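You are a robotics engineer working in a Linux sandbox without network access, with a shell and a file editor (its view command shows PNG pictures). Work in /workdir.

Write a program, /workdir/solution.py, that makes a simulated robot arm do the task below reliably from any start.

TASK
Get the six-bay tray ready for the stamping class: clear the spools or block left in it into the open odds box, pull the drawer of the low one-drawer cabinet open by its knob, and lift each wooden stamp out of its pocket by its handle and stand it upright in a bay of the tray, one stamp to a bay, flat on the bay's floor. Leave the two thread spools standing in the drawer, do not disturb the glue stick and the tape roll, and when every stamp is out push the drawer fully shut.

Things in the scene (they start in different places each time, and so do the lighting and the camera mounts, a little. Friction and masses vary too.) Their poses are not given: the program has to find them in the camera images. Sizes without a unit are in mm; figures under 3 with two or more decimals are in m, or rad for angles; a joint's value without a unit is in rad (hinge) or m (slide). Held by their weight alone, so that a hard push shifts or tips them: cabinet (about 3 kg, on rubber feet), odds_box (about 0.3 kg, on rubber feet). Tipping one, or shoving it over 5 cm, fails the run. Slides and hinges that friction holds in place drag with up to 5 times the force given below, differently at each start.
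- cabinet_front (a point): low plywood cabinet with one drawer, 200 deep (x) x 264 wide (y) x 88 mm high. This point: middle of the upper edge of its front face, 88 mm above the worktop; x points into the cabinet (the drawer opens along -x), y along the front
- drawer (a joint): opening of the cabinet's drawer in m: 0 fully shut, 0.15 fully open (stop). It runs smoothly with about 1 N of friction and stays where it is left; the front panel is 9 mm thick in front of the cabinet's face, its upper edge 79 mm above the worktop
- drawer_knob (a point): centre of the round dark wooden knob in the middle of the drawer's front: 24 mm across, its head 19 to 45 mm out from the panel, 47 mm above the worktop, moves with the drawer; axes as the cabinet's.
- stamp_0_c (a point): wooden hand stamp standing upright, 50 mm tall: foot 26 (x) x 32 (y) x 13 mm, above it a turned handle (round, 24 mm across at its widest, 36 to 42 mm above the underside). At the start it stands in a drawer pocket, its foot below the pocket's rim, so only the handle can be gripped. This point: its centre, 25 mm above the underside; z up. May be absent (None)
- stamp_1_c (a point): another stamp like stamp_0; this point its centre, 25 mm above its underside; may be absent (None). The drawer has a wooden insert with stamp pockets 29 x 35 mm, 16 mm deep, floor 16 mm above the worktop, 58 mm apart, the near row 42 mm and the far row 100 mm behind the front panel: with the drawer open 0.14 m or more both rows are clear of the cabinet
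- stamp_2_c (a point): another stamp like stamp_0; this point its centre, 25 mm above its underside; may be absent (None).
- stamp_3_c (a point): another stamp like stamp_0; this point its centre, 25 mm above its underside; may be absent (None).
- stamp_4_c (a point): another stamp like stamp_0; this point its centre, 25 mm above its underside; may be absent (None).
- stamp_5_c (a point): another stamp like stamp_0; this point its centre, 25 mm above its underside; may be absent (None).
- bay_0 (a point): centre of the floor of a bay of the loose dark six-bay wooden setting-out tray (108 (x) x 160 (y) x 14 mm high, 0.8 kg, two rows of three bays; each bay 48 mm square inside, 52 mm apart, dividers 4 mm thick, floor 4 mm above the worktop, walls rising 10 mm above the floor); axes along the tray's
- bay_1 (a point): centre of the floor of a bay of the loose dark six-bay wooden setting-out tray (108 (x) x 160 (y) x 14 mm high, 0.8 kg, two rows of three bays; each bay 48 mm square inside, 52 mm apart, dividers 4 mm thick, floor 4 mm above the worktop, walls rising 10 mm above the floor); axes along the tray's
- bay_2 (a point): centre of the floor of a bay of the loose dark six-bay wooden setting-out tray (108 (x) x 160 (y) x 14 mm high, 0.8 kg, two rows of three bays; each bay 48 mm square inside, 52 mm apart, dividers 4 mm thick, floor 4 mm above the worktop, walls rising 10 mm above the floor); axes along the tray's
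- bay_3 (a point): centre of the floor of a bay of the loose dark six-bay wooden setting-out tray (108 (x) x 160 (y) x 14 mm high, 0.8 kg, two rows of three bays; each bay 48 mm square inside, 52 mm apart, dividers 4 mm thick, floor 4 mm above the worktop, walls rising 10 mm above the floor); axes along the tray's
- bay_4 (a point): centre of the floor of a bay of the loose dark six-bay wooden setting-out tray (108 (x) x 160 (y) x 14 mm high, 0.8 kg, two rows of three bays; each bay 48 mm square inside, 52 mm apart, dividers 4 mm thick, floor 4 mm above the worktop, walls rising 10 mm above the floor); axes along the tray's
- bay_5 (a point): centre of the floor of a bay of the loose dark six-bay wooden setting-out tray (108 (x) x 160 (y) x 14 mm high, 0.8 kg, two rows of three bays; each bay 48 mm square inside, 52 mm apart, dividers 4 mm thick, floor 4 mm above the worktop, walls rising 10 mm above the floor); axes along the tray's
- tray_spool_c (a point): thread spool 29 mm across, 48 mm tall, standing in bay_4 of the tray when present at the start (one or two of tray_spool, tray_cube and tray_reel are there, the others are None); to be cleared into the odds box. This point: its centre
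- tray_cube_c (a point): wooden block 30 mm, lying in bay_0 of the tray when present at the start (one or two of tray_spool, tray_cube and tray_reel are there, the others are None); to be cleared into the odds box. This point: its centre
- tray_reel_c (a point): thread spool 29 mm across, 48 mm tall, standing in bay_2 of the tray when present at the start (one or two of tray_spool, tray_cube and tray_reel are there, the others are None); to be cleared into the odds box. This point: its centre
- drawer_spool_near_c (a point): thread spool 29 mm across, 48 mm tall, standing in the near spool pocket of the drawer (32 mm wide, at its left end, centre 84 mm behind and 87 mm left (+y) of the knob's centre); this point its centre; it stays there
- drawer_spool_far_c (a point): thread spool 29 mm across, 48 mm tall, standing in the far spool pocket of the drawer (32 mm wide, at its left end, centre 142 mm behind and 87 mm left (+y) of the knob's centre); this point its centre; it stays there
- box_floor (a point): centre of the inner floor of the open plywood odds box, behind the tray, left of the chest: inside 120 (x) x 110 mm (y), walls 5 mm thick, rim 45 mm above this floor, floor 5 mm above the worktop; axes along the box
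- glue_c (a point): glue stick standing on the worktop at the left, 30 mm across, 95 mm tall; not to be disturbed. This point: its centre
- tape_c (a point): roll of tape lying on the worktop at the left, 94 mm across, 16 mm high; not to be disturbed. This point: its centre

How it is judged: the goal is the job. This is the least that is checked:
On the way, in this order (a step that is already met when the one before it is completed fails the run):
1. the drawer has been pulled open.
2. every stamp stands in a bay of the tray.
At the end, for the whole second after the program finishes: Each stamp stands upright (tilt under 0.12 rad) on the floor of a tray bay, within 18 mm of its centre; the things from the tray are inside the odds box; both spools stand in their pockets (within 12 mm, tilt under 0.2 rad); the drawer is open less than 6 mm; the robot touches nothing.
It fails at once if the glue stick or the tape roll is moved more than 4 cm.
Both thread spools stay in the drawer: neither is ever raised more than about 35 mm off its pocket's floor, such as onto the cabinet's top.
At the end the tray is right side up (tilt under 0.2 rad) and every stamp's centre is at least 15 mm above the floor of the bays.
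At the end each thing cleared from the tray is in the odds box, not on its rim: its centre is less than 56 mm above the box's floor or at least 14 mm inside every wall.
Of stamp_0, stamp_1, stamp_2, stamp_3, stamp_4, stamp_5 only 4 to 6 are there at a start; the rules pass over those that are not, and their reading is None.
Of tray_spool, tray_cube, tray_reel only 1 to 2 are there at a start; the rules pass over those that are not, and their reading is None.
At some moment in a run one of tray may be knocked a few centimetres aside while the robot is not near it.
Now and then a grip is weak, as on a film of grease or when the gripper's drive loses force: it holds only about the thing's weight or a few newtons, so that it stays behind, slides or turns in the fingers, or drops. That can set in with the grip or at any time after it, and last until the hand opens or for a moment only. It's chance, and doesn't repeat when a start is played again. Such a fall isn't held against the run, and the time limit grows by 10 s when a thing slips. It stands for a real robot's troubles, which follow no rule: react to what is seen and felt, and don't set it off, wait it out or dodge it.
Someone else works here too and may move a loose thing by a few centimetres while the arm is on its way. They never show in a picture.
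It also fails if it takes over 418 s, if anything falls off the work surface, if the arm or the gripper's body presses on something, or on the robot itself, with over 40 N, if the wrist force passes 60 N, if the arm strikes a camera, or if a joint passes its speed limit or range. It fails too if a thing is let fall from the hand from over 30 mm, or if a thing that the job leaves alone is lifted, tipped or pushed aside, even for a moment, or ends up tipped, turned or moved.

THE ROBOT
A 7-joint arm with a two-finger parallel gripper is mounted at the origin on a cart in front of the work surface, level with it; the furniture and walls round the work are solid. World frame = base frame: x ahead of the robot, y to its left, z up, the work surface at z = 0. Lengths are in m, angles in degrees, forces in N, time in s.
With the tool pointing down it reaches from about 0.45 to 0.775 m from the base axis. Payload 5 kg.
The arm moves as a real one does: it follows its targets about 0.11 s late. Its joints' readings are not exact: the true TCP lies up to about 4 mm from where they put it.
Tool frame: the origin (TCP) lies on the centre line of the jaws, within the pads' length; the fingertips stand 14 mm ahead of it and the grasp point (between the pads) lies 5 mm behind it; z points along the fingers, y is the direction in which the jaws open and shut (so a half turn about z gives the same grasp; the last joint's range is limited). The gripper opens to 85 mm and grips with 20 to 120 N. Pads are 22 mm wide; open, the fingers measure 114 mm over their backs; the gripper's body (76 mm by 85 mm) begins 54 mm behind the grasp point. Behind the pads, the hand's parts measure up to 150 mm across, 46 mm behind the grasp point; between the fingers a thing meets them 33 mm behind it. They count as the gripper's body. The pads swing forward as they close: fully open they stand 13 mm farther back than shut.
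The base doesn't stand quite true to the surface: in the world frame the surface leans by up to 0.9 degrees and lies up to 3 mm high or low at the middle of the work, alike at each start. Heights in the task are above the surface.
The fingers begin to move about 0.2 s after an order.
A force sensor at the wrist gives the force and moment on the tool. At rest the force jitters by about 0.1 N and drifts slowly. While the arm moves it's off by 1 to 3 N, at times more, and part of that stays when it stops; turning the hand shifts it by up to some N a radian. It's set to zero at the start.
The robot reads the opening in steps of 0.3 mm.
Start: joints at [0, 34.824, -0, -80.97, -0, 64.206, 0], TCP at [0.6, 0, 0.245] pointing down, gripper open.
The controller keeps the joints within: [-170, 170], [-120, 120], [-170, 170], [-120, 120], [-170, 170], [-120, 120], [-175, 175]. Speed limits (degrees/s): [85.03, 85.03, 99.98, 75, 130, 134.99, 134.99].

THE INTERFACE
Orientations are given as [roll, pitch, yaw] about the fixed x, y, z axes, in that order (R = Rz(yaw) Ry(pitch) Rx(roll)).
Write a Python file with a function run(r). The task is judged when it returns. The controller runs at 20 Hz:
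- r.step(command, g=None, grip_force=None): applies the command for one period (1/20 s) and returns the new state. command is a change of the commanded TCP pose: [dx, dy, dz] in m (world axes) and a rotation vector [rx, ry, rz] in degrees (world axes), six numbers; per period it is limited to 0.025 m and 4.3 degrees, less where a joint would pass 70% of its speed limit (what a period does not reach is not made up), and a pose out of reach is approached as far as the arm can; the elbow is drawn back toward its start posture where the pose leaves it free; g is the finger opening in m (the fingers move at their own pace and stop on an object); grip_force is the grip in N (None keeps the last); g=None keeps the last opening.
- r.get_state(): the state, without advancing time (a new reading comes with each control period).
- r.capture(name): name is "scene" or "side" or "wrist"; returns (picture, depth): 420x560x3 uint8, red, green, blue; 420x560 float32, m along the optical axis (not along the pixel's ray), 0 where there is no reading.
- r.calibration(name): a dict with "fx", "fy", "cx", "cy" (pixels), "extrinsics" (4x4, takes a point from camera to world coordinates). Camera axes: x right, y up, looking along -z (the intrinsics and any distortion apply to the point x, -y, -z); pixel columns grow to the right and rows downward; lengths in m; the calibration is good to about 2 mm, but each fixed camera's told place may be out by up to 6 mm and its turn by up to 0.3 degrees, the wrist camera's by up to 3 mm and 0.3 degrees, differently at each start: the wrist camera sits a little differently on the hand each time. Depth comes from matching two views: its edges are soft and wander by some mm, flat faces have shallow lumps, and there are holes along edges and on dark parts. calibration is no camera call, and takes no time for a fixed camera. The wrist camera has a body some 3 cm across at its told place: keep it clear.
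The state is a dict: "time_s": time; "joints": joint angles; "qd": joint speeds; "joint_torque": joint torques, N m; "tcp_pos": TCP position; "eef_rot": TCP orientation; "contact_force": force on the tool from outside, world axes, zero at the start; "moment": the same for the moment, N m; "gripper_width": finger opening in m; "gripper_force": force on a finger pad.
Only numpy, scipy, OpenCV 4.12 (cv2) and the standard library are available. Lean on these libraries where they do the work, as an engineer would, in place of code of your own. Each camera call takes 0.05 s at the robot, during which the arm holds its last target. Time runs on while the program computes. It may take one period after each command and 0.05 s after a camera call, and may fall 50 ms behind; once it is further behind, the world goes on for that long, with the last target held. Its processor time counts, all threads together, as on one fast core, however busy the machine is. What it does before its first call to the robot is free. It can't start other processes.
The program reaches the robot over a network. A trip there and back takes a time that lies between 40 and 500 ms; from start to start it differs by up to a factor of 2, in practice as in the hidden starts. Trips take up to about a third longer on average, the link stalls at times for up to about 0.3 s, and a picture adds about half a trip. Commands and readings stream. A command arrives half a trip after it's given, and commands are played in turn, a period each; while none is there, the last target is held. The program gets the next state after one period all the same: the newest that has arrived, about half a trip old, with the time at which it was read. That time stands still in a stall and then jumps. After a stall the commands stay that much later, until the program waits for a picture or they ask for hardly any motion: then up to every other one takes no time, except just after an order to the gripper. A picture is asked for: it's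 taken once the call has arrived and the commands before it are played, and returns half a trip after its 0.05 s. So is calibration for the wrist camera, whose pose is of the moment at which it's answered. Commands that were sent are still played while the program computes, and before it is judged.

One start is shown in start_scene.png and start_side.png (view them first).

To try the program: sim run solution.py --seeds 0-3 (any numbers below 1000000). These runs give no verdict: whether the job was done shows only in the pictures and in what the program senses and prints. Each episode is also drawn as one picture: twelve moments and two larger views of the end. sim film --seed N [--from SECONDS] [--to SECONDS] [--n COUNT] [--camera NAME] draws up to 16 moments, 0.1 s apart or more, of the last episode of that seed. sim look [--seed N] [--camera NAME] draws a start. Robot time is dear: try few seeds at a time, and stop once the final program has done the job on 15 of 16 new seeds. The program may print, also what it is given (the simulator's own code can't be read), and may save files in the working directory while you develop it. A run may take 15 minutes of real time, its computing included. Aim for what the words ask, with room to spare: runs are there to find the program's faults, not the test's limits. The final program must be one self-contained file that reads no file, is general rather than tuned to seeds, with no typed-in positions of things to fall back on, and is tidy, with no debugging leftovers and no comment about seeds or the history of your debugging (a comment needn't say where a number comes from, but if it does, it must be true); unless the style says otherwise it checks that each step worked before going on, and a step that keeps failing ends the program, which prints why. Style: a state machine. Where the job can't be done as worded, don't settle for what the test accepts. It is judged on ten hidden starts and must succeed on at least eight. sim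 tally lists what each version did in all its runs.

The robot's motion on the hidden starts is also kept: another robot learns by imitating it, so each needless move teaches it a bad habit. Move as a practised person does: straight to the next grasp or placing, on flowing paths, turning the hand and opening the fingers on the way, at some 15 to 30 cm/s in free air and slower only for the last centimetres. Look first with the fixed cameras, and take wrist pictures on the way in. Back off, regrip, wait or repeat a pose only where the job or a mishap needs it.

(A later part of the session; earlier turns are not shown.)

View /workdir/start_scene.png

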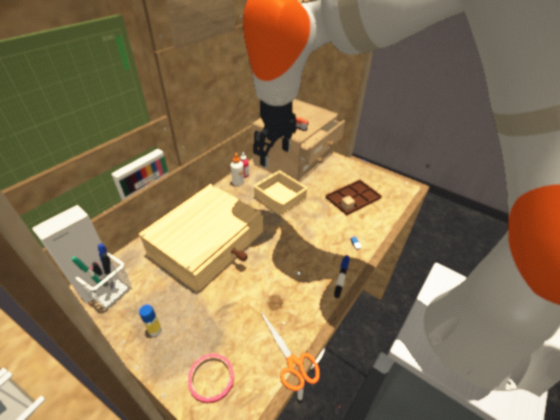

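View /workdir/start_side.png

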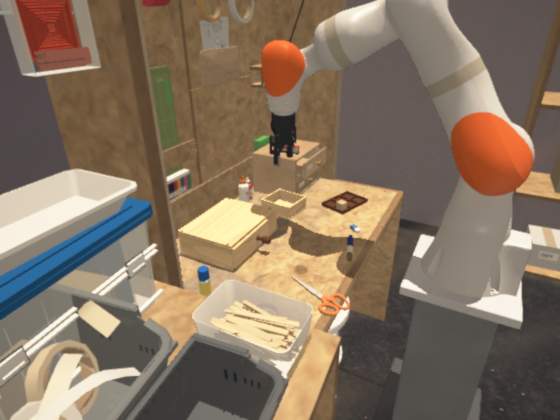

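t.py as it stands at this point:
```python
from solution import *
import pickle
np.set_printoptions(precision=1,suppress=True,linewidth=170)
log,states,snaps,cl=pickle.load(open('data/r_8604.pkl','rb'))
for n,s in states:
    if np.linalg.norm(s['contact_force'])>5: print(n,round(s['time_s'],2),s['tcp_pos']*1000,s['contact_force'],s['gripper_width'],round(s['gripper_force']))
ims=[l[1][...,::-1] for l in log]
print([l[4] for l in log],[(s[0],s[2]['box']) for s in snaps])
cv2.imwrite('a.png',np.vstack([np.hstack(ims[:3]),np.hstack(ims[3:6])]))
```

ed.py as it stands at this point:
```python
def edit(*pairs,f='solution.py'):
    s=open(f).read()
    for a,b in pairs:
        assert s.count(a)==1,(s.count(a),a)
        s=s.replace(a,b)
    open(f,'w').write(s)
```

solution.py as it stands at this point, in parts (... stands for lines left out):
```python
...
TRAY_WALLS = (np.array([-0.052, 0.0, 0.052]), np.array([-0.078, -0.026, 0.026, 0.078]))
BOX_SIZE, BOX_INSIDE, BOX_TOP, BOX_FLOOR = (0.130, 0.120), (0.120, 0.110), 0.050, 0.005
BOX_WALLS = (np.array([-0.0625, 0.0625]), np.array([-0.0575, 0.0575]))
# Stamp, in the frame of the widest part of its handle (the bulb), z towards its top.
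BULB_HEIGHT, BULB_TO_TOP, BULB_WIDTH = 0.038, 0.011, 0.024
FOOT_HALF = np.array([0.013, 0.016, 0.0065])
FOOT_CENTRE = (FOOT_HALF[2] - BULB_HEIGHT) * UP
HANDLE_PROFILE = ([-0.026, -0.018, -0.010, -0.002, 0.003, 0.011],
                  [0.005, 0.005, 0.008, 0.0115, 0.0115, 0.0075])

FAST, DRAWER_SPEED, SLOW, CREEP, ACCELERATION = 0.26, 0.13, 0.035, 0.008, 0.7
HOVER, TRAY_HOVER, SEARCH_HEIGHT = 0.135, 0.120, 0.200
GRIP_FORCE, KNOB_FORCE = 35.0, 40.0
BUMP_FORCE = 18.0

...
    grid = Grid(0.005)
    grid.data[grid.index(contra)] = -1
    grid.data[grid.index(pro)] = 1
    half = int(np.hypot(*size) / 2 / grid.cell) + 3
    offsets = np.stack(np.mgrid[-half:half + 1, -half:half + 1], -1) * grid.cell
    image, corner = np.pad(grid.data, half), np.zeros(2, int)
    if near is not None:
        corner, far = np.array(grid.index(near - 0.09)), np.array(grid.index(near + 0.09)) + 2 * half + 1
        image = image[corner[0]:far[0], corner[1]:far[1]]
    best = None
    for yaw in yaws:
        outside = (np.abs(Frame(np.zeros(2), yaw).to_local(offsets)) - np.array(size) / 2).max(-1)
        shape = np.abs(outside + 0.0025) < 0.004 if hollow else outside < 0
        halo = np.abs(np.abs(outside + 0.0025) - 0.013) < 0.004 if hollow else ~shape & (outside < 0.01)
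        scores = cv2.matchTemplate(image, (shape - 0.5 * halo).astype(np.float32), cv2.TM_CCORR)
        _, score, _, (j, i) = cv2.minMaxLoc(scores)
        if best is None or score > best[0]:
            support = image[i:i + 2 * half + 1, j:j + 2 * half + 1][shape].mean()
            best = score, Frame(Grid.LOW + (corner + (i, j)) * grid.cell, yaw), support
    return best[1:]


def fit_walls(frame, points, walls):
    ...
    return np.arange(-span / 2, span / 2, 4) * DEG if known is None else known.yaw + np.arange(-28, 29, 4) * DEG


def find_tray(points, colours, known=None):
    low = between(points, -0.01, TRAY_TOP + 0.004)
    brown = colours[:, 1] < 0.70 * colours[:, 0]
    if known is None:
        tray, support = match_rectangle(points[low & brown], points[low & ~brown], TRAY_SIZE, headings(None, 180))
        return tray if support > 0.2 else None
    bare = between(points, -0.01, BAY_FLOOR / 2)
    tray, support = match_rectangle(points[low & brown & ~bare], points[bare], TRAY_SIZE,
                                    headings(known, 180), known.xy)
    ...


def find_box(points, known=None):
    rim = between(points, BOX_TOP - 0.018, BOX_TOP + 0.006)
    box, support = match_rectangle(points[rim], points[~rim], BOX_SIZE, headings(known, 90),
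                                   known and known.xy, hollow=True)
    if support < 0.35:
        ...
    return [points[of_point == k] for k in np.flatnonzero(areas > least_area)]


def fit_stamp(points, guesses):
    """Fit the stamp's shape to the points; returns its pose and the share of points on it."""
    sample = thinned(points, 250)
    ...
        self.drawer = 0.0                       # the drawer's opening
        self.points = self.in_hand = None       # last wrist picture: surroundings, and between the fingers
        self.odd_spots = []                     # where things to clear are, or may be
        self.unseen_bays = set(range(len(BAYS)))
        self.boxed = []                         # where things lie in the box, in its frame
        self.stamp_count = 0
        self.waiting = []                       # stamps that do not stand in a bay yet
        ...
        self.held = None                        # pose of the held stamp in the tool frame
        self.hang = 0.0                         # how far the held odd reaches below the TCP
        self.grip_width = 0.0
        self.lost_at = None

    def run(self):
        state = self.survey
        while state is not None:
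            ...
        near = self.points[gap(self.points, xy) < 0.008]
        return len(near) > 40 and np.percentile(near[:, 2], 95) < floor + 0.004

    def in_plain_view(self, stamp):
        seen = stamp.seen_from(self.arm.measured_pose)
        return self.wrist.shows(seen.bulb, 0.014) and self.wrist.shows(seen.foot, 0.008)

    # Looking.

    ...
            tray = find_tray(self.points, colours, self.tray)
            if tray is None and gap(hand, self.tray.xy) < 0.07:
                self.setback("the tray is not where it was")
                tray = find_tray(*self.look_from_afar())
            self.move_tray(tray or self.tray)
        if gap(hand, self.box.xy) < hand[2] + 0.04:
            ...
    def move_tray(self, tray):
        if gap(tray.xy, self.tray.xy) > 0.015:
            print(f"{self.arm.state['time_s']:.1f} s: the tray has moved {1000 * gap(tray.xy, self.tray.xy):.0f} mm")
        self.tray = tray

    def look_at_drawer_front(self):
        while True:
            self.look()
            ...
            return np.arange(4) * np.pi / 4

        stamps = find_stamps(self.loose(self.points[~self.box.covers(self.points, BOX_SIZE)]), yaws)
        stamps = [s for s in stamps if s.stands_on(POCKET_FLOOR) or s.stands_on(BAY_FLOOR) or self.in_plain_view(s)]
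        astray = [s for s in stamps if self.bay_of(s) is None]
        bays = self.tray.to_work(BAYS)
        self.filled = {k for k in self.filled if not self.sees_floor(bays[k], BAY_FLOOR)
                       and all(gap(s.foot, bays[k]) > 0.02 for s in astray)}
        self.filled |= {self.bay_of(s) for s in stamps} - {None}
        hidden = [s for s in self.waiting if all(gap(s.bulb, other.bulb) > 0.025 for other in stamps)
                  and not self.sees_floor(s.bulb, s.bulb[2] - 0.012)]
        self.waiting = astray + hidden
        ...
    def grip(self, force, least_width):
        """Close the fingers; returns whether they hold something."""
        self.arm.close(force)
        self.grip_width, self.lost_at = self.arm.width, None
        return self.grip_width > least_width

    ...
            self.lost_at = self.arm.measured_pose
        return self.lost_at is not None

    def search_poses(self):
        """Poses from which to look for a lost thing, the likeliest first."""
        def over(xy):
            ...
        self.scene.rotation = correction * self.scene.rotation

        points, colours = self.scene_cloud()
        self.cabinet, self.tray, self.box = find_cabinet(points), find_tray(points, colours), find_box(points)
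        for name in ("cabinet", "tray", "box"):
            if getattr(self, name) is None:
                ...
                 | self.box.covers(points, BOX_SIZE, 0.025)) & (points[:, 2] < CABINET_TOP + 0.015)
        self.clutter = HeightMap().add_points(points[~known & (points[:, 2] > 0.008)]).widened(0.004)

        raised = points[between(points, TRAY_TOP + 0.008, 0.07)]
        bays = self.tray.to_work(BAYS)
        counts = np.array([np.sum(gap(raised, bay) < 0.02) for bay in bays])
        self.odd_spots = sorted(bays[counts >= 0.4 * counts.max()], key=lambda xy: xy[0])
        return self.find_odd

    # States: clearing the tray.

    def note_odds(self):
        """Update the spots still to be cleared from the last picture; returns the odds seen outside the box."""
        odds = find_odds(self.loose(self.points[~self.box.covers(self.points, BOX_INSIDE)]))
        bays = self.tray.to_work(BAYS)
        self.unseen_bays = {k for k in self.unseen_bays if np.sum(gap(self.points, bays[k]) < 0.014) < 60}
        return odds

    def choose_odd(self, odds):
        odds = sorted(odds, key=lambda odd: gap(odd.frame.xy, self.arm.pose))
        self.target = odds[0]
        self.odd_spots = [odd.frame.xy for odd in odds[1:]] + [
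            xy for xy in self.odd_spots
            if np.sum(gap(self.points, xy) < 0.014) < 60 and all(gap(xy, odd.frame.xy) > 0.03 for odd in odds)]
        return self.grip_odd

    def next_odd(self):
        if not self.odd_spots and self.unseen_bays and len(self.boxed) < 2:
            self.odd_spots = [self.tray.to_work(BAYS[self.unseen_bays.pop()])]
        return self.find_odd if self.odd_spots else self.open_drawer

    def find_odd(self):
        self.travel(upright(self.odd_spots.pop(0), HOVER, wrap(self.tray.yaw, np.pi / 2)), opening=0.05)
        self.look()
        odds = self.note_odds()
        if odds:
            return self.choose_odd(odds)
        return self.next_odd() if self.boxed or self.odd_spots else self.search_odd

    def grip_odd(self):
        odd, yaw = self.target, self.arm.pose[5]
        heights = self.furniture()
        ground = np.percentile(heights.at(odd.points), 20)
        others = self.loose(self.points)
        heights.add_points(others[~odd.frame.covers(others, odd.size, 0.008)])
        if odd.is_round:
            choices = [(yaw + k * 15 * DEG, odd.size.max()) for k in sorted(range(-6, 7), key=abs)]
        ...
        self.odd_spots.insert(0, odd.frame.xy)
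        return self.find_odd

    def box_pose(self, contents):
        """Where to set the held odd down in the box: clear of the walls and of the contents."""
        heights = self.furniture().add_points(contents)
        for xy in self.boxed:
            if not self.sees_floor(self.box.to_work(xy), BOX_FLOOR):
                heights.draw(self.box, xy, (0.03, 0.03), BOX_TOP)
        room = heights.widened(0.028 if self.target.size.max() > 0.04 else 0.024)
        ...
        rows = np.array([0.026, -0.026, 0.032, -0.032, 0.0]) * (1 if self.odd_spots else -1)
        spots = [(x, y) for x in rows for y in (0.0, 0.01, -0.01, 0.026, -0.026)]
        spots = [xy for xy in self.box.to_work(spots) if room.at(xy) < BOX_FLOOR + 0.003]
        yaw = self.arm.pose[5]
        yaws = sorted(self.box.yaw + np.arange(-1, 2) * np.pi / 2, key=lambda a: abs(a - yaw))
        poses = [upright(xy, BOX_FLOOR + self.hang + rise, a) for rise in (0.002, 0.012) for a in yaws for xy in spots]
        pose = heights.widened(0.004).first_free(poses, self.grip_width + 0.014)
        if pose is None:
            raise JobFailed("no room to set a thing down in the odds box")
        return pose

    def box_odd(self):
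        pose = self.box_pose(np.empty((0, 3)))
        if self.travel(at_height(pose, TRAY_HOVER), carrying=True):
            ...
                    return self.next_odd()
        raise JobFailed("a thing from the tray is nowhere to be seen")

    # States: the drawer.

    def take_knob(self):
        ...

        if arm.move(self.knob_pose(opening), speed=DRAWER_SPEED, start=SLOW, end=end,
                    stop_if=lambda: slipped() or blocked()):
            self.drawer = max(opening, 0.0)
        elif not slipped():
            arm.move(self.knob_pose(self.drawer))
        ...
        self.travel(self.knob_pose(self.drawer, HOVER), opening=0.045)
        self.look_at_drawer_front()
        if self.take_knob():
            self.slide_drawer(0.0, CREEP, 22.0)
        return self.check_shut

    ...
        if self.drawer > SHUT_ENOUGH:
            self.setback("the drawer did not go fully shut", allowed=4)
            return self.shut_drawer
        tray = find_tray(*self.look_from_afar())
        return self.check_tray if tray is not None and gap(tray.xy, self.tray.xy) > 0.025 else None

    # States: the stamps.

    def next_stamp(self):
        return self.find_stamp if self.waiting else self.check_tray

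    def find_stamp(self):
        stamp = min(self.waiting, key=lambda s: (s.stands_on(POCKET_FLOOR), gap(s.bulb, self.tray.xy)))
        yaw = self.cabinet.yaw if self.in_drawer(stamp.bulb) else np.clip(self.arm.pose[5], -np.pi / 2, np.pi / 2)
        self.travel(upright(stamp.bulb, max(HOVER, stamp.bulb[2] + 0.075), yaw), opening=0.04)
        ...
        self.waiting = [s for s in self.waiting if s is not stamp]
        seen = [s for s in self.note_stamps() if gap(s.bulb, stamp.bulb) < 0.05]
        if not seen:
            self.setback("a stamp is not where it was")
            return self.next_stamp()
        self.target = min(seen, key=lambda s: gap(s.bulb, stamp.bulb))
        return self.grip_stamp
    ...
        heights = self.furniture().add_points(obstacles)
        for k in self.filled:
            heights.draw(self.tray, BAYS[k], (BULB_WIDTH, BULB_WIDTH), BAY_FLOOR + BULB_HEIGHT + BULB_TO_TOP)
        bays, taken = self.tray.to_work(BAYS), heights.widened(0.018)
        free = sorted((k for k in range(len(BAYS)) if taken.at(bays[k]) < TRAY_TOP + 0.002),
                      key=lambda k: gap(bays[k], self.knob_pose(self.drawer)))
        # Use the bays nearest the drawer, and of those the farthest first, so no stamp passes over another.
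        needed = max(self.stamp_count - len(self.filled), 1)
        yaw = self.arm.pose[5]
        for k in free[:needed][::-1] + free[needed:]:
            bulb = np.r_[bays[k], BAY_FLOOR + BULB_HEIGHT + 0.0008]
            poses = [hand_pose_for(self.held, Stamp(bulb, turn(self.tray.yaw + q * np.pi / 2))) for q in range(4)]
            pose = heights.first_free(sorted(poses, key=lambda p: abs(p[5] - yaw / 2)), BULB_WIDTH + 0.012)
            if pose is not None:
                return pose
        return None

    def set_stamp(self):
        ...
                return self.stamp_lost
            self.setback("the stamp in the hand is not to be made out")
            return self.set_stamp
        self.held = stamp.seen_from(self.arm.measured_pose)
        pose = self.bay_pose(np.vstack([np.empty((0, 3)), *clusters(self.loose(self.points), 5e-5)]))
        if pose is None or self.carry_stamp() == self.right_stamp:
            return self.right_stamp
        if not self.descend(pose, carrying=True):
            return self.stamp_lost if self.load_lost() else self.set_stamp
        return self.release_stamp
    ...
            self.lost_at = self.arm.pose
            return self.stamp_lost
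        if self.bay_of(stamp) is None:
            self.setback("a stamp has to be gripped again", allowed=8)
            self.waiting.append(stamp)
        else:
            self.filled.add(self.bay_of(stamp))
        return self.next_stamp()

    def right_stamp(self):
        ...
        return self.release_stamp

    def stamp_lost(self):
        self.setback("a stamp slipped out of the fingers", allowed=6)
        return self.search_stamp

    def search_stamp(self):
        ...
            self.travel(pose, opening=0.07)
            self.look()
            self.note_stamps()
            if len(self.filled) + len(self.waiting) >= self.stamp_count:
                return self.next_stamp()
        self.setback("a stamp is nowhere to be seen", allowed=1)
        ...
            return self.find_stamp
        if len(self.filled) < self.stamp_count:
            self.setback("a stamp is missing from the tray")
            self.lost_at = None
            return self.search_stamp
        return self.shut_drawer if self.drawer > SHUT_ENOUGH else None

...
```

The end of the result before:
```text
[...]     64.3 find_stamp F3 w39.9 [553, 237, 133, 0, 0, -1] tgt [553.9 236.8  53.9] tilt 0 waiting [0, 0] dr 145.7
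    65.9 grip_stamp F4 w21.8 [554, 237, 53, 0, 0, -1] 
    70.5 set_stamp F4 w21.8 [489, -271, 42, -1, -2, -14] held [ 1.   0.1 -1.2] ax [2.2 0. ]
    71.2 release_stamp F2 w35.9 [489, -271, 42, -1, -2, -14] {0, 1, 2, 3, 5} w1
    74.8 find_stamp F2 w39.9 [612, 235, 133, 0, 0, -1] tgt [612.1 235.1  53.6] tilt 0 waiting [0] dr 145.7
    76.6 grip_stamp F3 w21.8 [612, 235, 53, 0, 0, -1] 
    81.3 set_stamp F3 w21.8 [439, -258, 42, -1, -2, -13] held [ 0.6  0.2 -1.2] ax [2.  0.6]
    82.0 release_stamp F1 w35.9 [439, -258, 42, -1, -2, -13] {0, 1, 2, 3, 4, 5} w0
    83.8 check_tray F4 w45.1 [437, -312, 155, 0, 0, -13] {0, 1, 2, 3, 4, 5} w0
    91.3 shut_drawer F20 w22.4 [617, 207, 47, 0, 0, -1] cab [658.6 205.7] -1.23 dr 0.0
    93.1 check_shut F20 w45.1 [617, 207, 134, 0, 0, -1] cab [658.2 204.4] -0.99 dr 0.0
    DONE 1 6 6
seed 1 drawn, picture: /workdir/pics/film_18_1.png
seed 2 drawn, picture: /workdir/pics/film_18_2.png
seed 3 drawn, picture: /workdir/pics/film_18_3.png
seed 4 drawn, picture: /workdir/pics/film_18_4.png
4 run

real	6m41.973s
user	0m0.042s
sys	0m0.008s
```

```bash
cd /workdir; cat > lib.py <<'E'
from solution import *
import pickle,glob
np.set_printoptions(precision=1,suppress=True,linewidth=170)
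def load(tag): return [pickle.load(open(f,'rb')) for f in sorted(glob.glob('data/r_%s_*'%tag))]
def topv(sn,half=.14,c=None):
    P=np.vstack([sn[3],sn[4]]);c=sn[5][:2] if c is None else c;k=210/half
    A=np.zeros((420,560,3),'u1');P=P[np.argsort(P[:,2])]
    px=lambda p:np.c_[280-(p[:,1]-c[1])*k,210-(p[:,0]-c[0])*k].astype(int)
    q=px(P);m=(q>=0).all(1)&(q<[559,419]).all(1);C=cv2.applyColorMap(np.clip((P[:,2]+.01)/.11*255,0,255).astype('u1')[:,None],cv2.COLORMAP_TURBO)[:,0]
    for a in(0,1):
        for b in(0,1):A[q[m,1]+a,q[m,0]+b]=C[m]
    for n,s in(('box',BOX_SIZE),('tray',TRAY_SIZE)):
        cv2.polylines(A,[px(Frame(**sn[2][n]).to_work(np.array([(1,1),(1,-1),(-1,-1),(-1,1)])*s/2)).astype('i4')],True,(255,255,255))
    return A
E
cat > t.py <<'E'
from lib import *
o=[]
for tag in('1017','2897'):
    L=[x for x in load(tag) if x[1] and x[1][0]=='box_odd']
    o+=[np.hstack([x[0][1][...,::-1] for x in L]),np.hstack([topv(x[1]) for x in L])]
cv2.imwrite('a.png',np.vstack(o))
for tag in('1017','2897','3960'):
    L=load(tag)
    sn=[x[1] for x in L if x[1] and x[1][0]=='set_stamp'][0]
    T=rotation_of(sn[5]).inv().apply(sn[4]-sn[5][:3])*1000
    top=T[T[:,2]<T[:,2].min()+1.8];c=(top.max(0)+top.min(0))/2;c[2]=np.median(top[:,2]);T-=c
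    ft=T[(abs(T[:,2]-37)<1.5)];fr=T[(T[:,2]>39)&(abs(T[:,1])<10)]
    print(c,'foot top',np.median(ft[:,2]),np.percentile(ft[:,1],[0,100]),'front',np.median(fr[:,0]),fr[:,2].max())
    print([(z,round(np.median(np.hypot(*T[abs(T[:,2]-z)<.7,:2].T)),1).item()) for z in range(2,36,2)])
    sn=[x[1] for x in L if x[1] and x[1][0]=='check_tray'][0];z=sn[3][:,2]*1000;tr=Frame(**sn[2]['tray']).covers(sn[3],TRAY_SIZE)
    print('tray',[np.median(z[tr&(abs(z-h)<2)]).round(1) for h in(4,13,17,53)])
E
python3 t.py
```

View /workdir/a.png

```text
[ -0.9  -0.  -11.5] foot top 36.24088613676922 [-14.1  14.8] front 12.340500446828461 45.614957790821194
[(2, 8.7), (4, 10.0), (6, 11.0), (8, 11.3), (10, 11.2), (12, 11.3), (14, nan), (16, nan), (18, nan), (20, nan), (22, nan), (24, nan), (26, nan), (28, nan), (30, 5.9), (32, 5.5), (34, 6.0)]
tray [np.float32(4.1), np.float32(12.6), np.float32(15.9), np.float32(52.0)]
[  0.5   0.2 -12. ] foot top 36.357859900994626 [-13.7  14.9] front 12.127761595989021 46.94413066348864
[(2, 8.3), (4, 9.7), (6, 10.9), (8, 11.4), (10, nan), (12, nan), (14, nan), (16, nan), (18, nan), (20, nan), (22, nan), (24, nan), (26, nan), (28, nan), (30, 4.4), (32, 4.7), (34, 4.9)]
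tray [np.float32(4.2), np.float32(12.5), np.float32(16.0), np.float32(52.3)]
[  0.5  -0.1 -12. ] foot top 36.533237901743085 [-14.   15.6] front 11.954195967335822 47.42936569146875
[(2, 8.2), (4, 9.4), (6, 10.8), (8, 11.3), (10, 10.6), (12, nan), (14, nan), (16, nan), (18, nan), (20, nan), (22, nan), (24, nan), (26, nan), (28, nan), (30, 5.2), (32, 5.0), (34, 5.1)]
tray [np.float32(4.4), np.float32(12.6), np.float32(16.1), np.float32(52.5)]
numpy/_core/fromnumeric.py:3860: RuntimeWarning: Mean of empty slice.
  return _methods._mean(a, axis=axis, dtype=dtype,
numpy/_core/_methods.py:144: RuntimeWarning: invalid value encountered in scalar divide
  ret = ret.dtype.type(ret / rcount)
```

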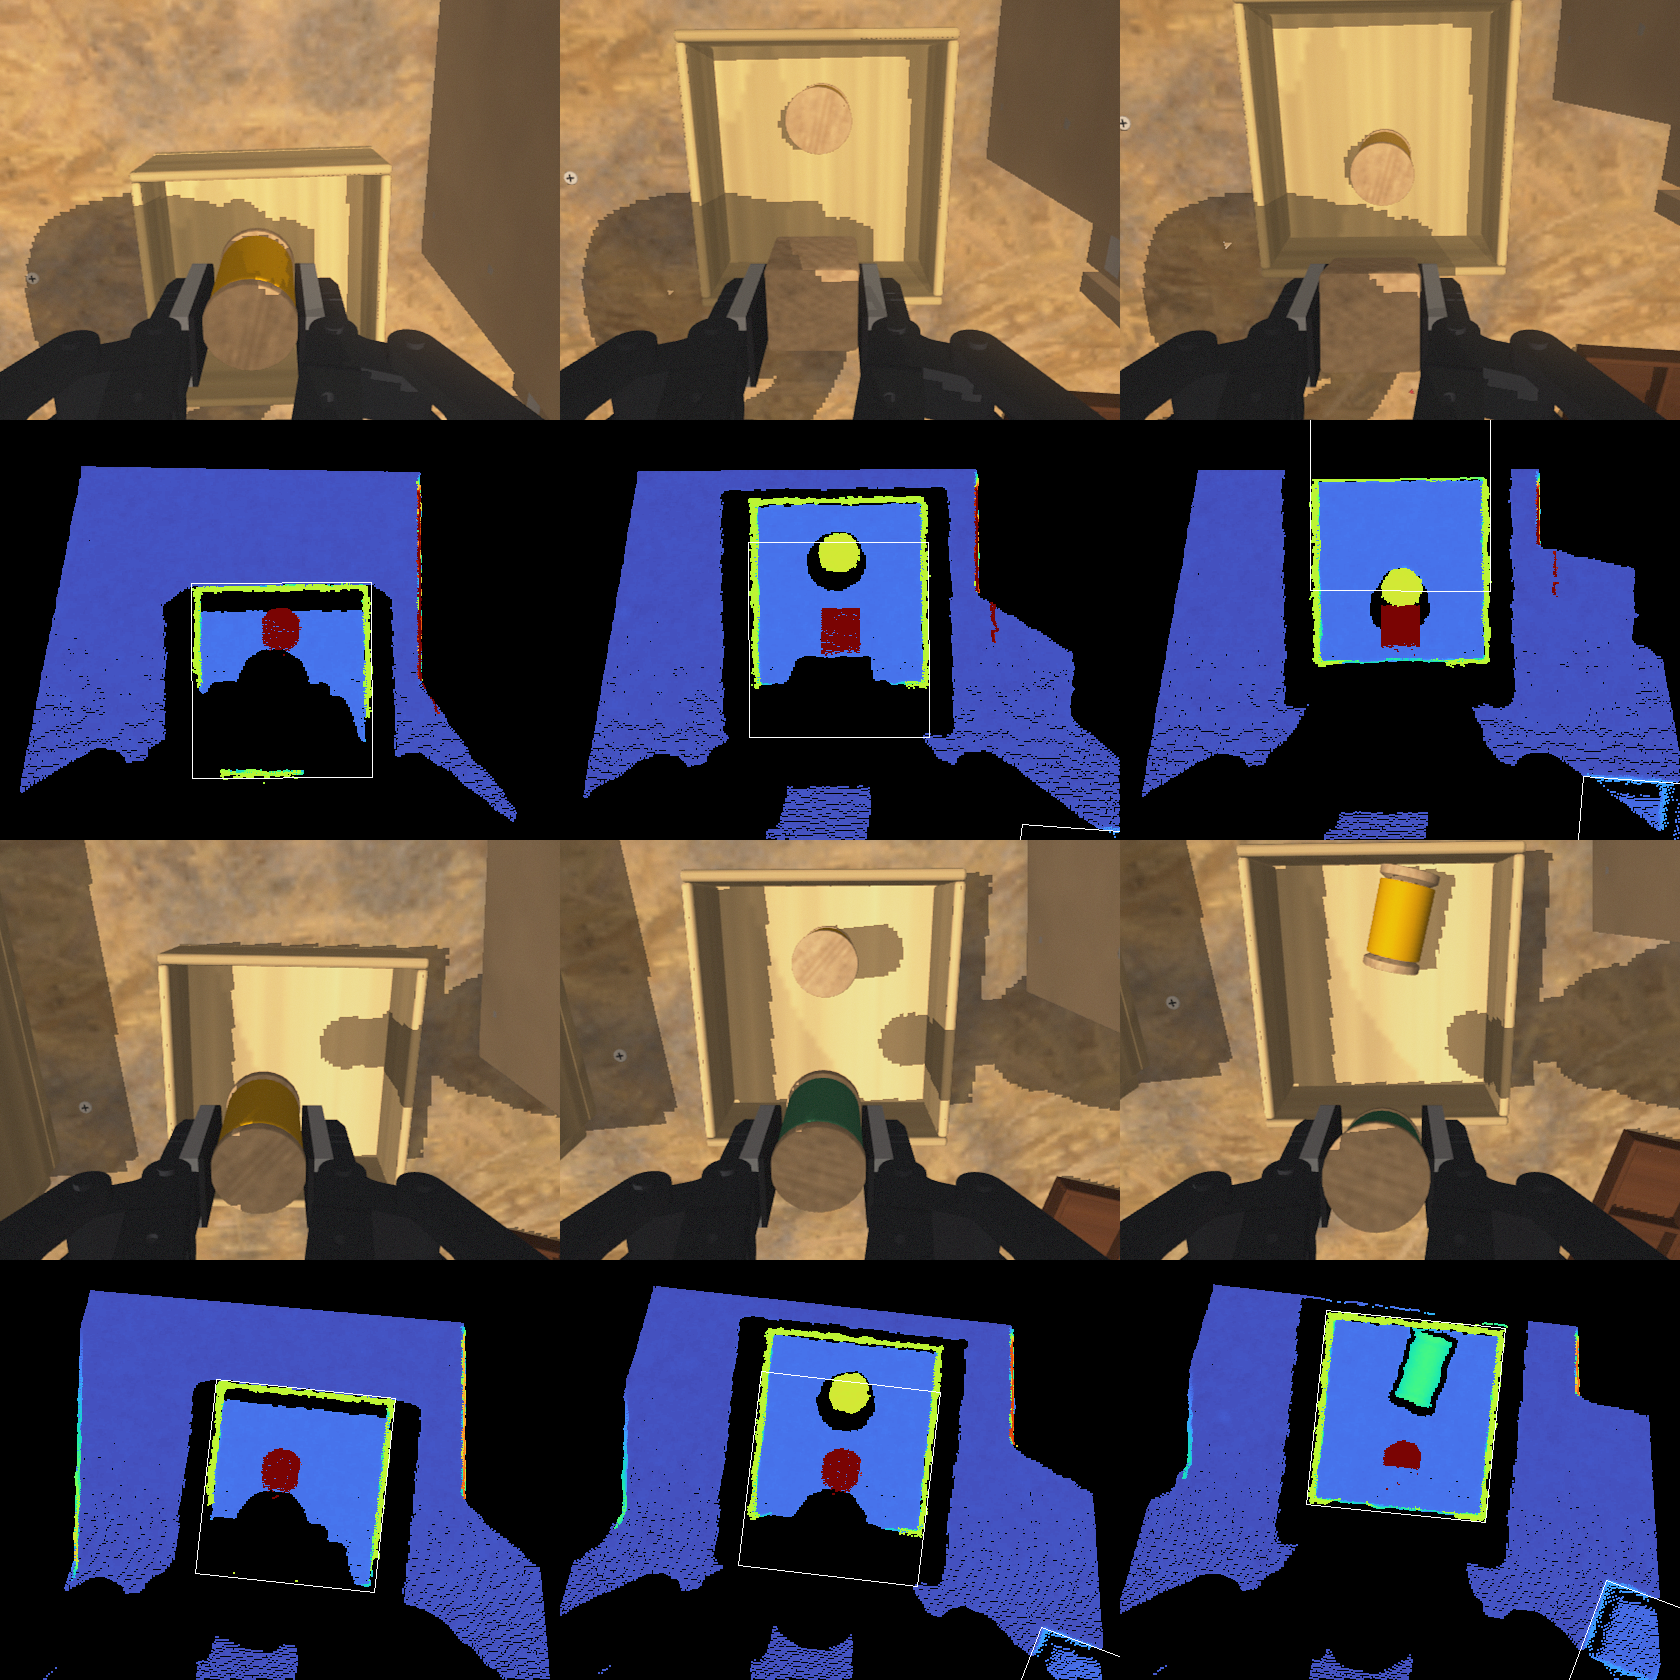

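```bash
cd /workdir; python3 - <<'E'
from ed import edit
edit(("""        halo = np.abs(np.abs(outside + 0.0025) - 0.013) < 0.004 if hollow else ~shape & (outside < 0.01)
        scores = cv2.matchTemplate(image, (shape - 0.5 * halo).astype(np.float32), cv2.TM_CCORR)
        _, score, _, (j, i) = cv2.minMaxLoc(scores)
        if best is None or score > best[0]:
            support = image[i:i + 2 * half + 1, j:j + 2 * half + 1][shape].mean()
            best = score, Frame(Grid.LOW + (corner + (i, j)) * grid.cell, yaw), support
    return best[1:]
""","""        scores = cv2.matchTemplate(image, (shape / shape.sum()).astype(np.float32), cv2.TM_CCORR)
        _, support, _, (j, i) = cv2.minMaxLoc(scores)
        matches.append((Frame(Grid.LOW + (corner + (i, j)) * grid.cell, yaw), support))
    return max(matches, key=lambda match: match[1])
"""),
("    best = None\n","    matches = []\n"),
("shape = np.abs(outside + 0.0025) < 0.004 if hollow else outside < 0","shape = np.clip(0.5 - (np.abs(outside + 0.0025) - 0.004 if hollow else outside) / grid.cell, 0, 1)"),
("grid.cell) + 3\n","grid.cell) + 1\n"),
("""    rim = between(points, BOX_TOP - 0.018, BOX_TOP + 0.006)
""","""    taller = HeightMap().add_points(points[points[:, 2] > BOX_TOP + 0.012]).widened(0.006)
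    rim = between(points, BOX_TOP - 0.018, BOX_TOP + 0.006) & (taller.at(points) == 0)
"""),
("BULB_HEIGHT, BULB_TO_TOP, BULB_WIDTH = 0.038, 0.011, 0.024","BULB_HEIGHT, BULB_TO_TOP, BULB_WIDTH = 0.038, 0.0103, 0.024"),
("# Stamp, in the frame","# Stamp as the wrist camera sees it, in the frame"),
("[0.013, 0.016, 0.0065]","[0.0122, 0.0152, 0.006]"),
("""([-0.026, -0.018, -0.010, -0.002, 0.003, 0.011],
                  [0.005, 0.005, 0.008, 0.0115, 0.0115, 0.0075])""","""([-0.018, -0.010, -0.001, 0.0035, BULB_TO_TOP],   # heights
                  [0.005, 0.008, 0.0113, 0.0113, 0.0073])          # radii"""),
("GRIP_FORCE, KNOB_FORCE = 35.0, 40.0","GRIP_FORCE, KNOB_FORCE = 22.0, 30.0"),
("self.slide_drawer(0.0, CREEP, 22.0)","self.slide_drawer(0.0003, CREEP, 22.0)"),
("self.drawer = max(opening, 0.0)","self.drawer = opening"),
("        self.unseen_bays = set(range(len(BAYS)))\n",""),
("""def find_tray(points, colours, known=None):
    low = between(points, -0.01, TRAY_TOP + 0.004)
    brown = colours[:, 1] < 0.70 * colours[:, 0]
    if known is None:
        tray, support = match_rectangle(points[low & brown], points[low & ~brown], TRAY_SIZE, headings(None, 180))
        return tray if support > 0.2 else None
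    bare =""",'''def is_brown(colours):
    return colours[:, 1] < 0.70 * colours[:, 0]


def find_tray_from_afar(points, colours, known=None):
    """The tray's rough frame, by its colour, or None."""
    low, brown = between(points, -0.01, TRAY_TOP + 0.004), is_brown(colours)
    tray, support = match_rectangle(points[low & brown], points[between(points, -0.01, 0.005) & ~brown], TRAY_SIZE,
                                    headings(known, 180), known and known.xy)
    return tray if support > 0.12 else None


def occupied_bays(tray, points):
    """Places of the bays over which something rises, nearest the robot first."""
    raised = points[between(points, TRAY_TOP + 0.008, 0.07)]
    return sorted((xy for xy in tray.to_work(BAYS) if np.sum(gap(raised, xy) < 0.02) >= 12), key=lambda xy: xy[0])


def find_tray(points, colours, known):
    """The tray's frame in a wrist picture, or None."""
    low, brown = between(points, -0.01, TRAY_TOP + 0.004), is_brown(colours)
    bare ='''),
("tray = find_tray(*self.look_from_afar())\n            self.move","tray = find_tray_from_afar(*self.look_from_afar())\n                tray = tray and (find_tray(self.points, colours, tray) or tray)\n            self.move"),
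("        tray = find_tray(*self.look_from_afar())","        tray = find_tray_from_afar(*self.look_from_afar(), self.tray)"),
("find_tray(points, colours), find_box","find_tray_from_afar(points, colours), find_box"),
("""
        raised = points[between(points, TRAY_TOP + 0.008, 0.07)]
        bays = self.tray.to_work(BAYS)
        counts = np.array([np.sum(gap(raised, bay) < 0.02) for bay in bays])
        self.odd_spots = sorted(bays[counts >= 0.4 * counts.max()], key=lambda xy: xy[0])
""","""        self.odd_spots = occupied_bays(self.tray, points) or [self.tray.xy]
"""),
("""        self.tray = tray

""","""        self.odd_spots = [tray.to_work(self.tray.to_local(xy)) if self.tray.covers(xy, TRAY_SIZE) else xy
                          for xy in self.odd_spots]
        self.tray = tray

"""),
)
s=open('solution.py').read()
a=s.index("    def note_odds(self)");b=s.index("    def grip_odd(self)")
s=s[:a]+'''    def note_odds(self):
        """Update the spots still to be cleared from the last picture; returns the odds seen, nearest first."""
        odds = find_odds(self.loose(self.points[~self.box.covers(self.points, BOX_INSIDE)]))
        odds.sort(key=lambda odd: gap(odd.frame.xy, self.arm.pose))
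        hidden = [xy for xy in self.odd_spots
                  if not self.sees_floor(xy, TRAY_TOP) and all(gap(xy, odd.frame.xy) > 0.03 for odd in odds)]
        self.odd_spots = [odd.frame.xy for odd in odds] + hidden
        return odds

    def next_odd(self):
        return self.find_odd if self.odd_spots else self.check_cleared

    def find_odd(self):
        spot = self.odd_spots.pop(0)
        self.travel(upright(spot, HOVER, wrap(self.tray.yaw, np.pi / 2)), opening=0.05)
        self.look()
        odds = self.note_odds()
        if odds and gap(odds[0].frame.xy, spot) < 0.05:
            self.target = odds[0]
            if not self.in_plain_view(np.r_[self.target.frame.xy, self.target.top], 0.013):
                self.setback("a thing from the tray is partly hidden")
                return self.find_odd
            self.odd_spots.pop(0)
            return self.grip_odd
        if self.lost_at is not None or not (self.boxed or self.odd_spots):
            return self.search_odd
        self.setback("a thing from the tray is not where it was")
        return self.next_odd()

'''+s[b:]
a=s.index("    def box_odd(self)");b=s.index("    # States: the drawer.")
s=s[:a]+'''    def odd_sag(self):
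        """How much lower than at first the held odd may hang, if it has slid or turned in the fingers."""
        if len(self.in_hand) < 100:
            return 0.02
        middle, top = np.percentile(self.in_hand[:, 2], [60, 95]) - self.arm.measured_pose[2]
        slid = self.target.top - self.gripped_at[2] - top
        return max(slid, 0.0) + (0.008 if top - middle > 0.003 else 0.0)

    def box_odd(self):
        pose = self.box_pose(np.empty((0, 3)), self.hang)
        if self.travel(at_height(pose, TRAY_HOVER), carrying=True):
            self.look()
            pose = self.box_pose(solid(self.points[between(self.points, 0.02, 0.1)]), self.hang + self.odd_sag())
            if self.descend(pose, carrying=True):
                self.arm.open(self.grip_width + 0.014)
                left = self.snapshot()[2]
                if np.sum(between(left, 0.02, 0.06) & self.box.covers(left, BOX_INSIDE, -0.004)) > 100:
                    self.boxed.append(self.box.to_local(pose))
                    return self.next_odd()
                self.lost_at = pose
            elif not self.load_lost():
                return self.box_odd
        self.setback("a thing from the tray slipped out of the fingers", allowed=5)
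        if self.stayed_behind():
            self.odd_spots.insert(0, self.target.frame.xy)
            return self.find_odd
        return self.search_odd

    def search_odd(self):
        others = len(self.odd_spots)
        for pose in self.search_poses():
            self.travel(pose, opening=0.07)
            self.look()
            self.note_odds()
            contents = self.loose(self.points[self.box.covers(self.points, BOX_INSIDE, -0.004)])
            for xy in self.boxed:
                contents = contents[gap(contents, self.box.to_work(xy)) > 0.022]
            fallen_in = clusters(contents, 3e-4)
            if len(self.odd_spots) > others or fallen_in:
                if len(self.odd_spots) <= others:
                    self.boxed.append(self.box.to_local(fallen_in[0].mean(0)))
                self.lost_at = None
                return self.next_odd()
        raise JobFailed("a thing from the tray is nowhere to be seen")

    def check_cleared(self):
        """Over the knob the arm is out of the fixed camera's way: see that the tray is empty."""
        self.travel(self.knob_pose(self.drawer, HOVER), opening=0.045)
        points, colours = self.look_from_afar()
        self.odd_spots = occupied_bays(find_tray_from_afar(points, colours, self.tray) or self.tray, points)
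        if self.odd_spots:
            self.setback("the tray is not empty")
            return self.find_odd
        return self.open_drawer

'''+s[b:]
open('solution.py','w').write(s)
edit(("def box_pose(self, contents):","def box_pose(self, contents, hang):"),
("BOX_FLOOR + self.hang + rise, a) for rise in (0.002, 0.012)","BOX_FLOOR + hang + rise, a) for rise in (0.003, 0.012)"),
("""    def in_plain_view(self, stamp):
        seen = stamp.seen_from(self.arm.measured_pose)
        return self.wrist.shows(seen.bulb, 0.014) and self.wrist.shows(seen.foot, 0.008)
""","""    def in_plain_view(self, point, radius):
        hand = self.arm.measured_pose
        return self.wrist.shows(rotation_of(hand).inv().apply(point - hand[:3]), radius)
"""),
(" or self.in_plain_view(s)]","\n                  or self.in_plain_view(s.bulb, 0.014) and self.in_plain_view(s.foot, 0.008)]"),
("def fit_stamp(",'''def solid(points):
    """The points without stray specks."""
    return np.vstack([np.empty((0, 3)), *clusters(points, 5e-5)])


def fit_stamp('''),
("""        heights = self.furniture()
        for group in clusters(others[stamp.distance(others) > 0.005], 5e-5):
            heights.add_points(group)
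""","""        heights = self.furniture().add_points(solid(others[stamp.distance(others) > 0.005]))
"""),
("self.bay_pose(np.vstack([np.empty((0, 3)), *clusters(self.loose(self.points), 5e-5)]))","self.bay_pose(solid(self.points[between(self.points, TRAY_TOP - 0.004, 0.1)]))"),
("""        bays, taken = self.tray.to_work(BAYS), heights.widened(0.018)
        free = sorted((k for k in range(len(BAYS)) if taken.at(bays[k]) < TRAY_TOP + 0.002),
                      key=lambda k: gap(bays[k], self.knob_pose(self.drawer)))
""","""        bays = self.tray.to_work(BAYS)
        empty = ((heights.widened(0.020).at(bays) < TRAY_TOP + 0.004)
                 & (heights.widened(0.014).at(bays) < BAY_FLOOR + 0.002))
        free = sorted(np.flatnonzero(empty), key=lambda k: gap(bays[k], self.knob_pose(self.drawer)))
"""),
("""        yaw = self.arm.pose[5]
        for k in free[:needed][::-1] + free[needed:]:
            bulb = np.r_[bays[k], BAY_FLOOR + BULB_HEIGHT + 0.0008]
            poses = [hand_pose_for(self.held, Stamp(bulb, turn(self.tray.yaw + q * np.pi / 2))) for q in range(4)]
            pose = heights.first_free(sorted(poses, key=lambda p: abs(p[5] - yaw / 2)), BULB_WIDTH + 0.012)
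            if pose is not None:
                return pose
        return None
""","""        height, yaw = BAY_FLOOR + BULB_HEIGHT + 0.0008, self.arm.pose[5]
        poses = [hand_pose_for(self.held, Stamp(np.r_[bays[k], height], turn(self.tray.yaw + q * np.pi / 2)))
                 for k in free[:needed][::-1] + free[needed:] for q in range(4)]
        poses.sort(key=lambda pose: abs(pose[5] - yaw) // (50 * DEG))
        return heights.first_free(poses, BULB_WIDTH + 0.012)
"""),
("""        self.held = stamp.seen_from(self.arm.measured_pose)
""","""        held = stamp.seen_from(self.arm.measured_pose)
        turned = np.linalg.norm(held.axis - self.held.axis) > 2 * DEG or (
            held.rotation * self.held.rotation.inv()).magnitude() > 6 * DEG
        self.held = held if turned else Stamp(held.bulb, self.held.rotation)
"""),
("        self.grip_width, self.lost_at = self.arm.width, None","        self.grip_width, self.gripped_at, self.lost_at = self.arm.width, self.arm.pose, None"),
("        self.lost_at = None\n\n    def run","        self.gripped_at = self.lost_at = None   # hand poses at the last grip, and when its load went missing\n\n    def run"),
("    def search_poses(self):","""    def stayed_behind(self):
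        return gap(self.lost_at, self.gripped_at) < 0.015

    def search_poses(self):"""),
("""allowed=6)
        return self.search_stamp""","""allowed=8)
        if self.stayed_behind():
            self.waiting.append(self.target)
            return self.find_stamp
        return self.search_stamp"""),
("key=lambda s: (s.stands_on(POCKET_FLOOR), gap(s.bulb, self.tray.xy)))","key=lambda s: (s is not self.target, s.stands_on(POCKET_FLOOR),\n                                                 gap(s.bulb, self.tray.xy)))"),
("""            self.setback("a stamp is not where it was")
            return self.next_stamp()""","""            self.setback("a stamp is not where it was", allowed=5)
            return self.next_stamp() if self.all_accounted_for() else self.search_stamp"""),
("            if len(self.filled) + len(self.waiting) >= self.stamp_count:","            if self.all_accounted_for():"),
("    def next_stamp(self):","""    def all_accounted_for(self):
        return len(self.filled) + len(self.waiting) >= self.stamp_count

    def next_stamp(self):"""),
)
E
cat > t.py <<'E'
from lib import *
import solution as S
om=S.match_rectangle
def m(*a,**k):
    r=om(*a,**k);print('  sup %.2f'%r[1],end='');return r
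S.match_rectangle=m
exec(open('off.py').read().split("for f in")[0].split('linewidth=170)')[1])
for f in sorted(glob.glob('data/p_*')):
    j=Job(F(pickle.load(open(f,'rb'))));j.survey();P=j.scene_cloud()[0];P=P[between(P,.022,.07)]
    print(fr(j.cabinet),fr(j.tray),fr(j.box),[int(np.sum(gap(P,b)<.02)) for b in j.tray.to_work(BAYS)])
for tag in('1017','2897','3960'):
    L=[x[1] for x in load(tag) if x[1] and x[1][0]=='box_odd']
    for sn in L: print(fr(find_box(sn[3].astype(float),Frame(**L[0][2]['box']))))
E
python3 t.py
```

```text
  sup 0.93  sup 0.71  sup 0.79[635.  225.5  11. ] [ 445. -305.   -6.] [ 660. -110.    3.] [55, 0, 0, 0, 56, 0]
  sup 0.92  sup 0.73  sup 0.82[610.4 192.7  -1. ] [ 450. -270.  -22.] [645. -80.  -5.] [71, 0, 0, 63, 0, 0]
  sup 0.92  sup 0.67  sup 0.77[603.7 168.3   7. ] [ 435. -305.  -14.] [ 665. -110.   -1.] [73, 0, 0, 0, 55, 0]
  sup 0.92  sup 0.71  sup 0.79[629.7 182.7  -1. ] [ 455. -260.   10.] [645. -70.  -9.] [0, 0, 0, 0, 59, 0]
  sup 0.94  sup 0.76  sup 0.78[651.4 226.5   3. ] [ 430. -310.  -22.] [640. -65.  -5.] [0, 0, 0, 85, 0, 0]
  sup 0.95  sup 0.77  sup 0.86[656.4 211.5  -1. ] [ 455. -315.  -14.] [665. -90.  -1.] [0, 0, 0, 47, 0, 0]
  sup 0.91  sup 0.63  sup 0.65[635.7 186.7   3. ] [ 475. -280.   -6.] [ 665. -100.    7.] [51, 0, 0, 0, 70, 0]
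  sup 0.91  sup 0.74  sup 0.75[629.3 241.6  -1. ] [ 430. -255.   14.] [655. -90.  -5.] [0, 0, 0, 0, 71, 0]
  sup 0.50[ 652.4 -111.7    0.4]
  sup 0.64[ 620.2 -111.1    0.2]
  sup 0.61[ 685.7 -111.5   -0.2]
  sup 0.46[660.2 -92.8  -6.3]
  sup 0.58[628.3 -89.5  -6.6]
  sup 0.67[638.2 -90.7  -5.8]
  sup 0.70[661.  -88.8  -0. ]
```

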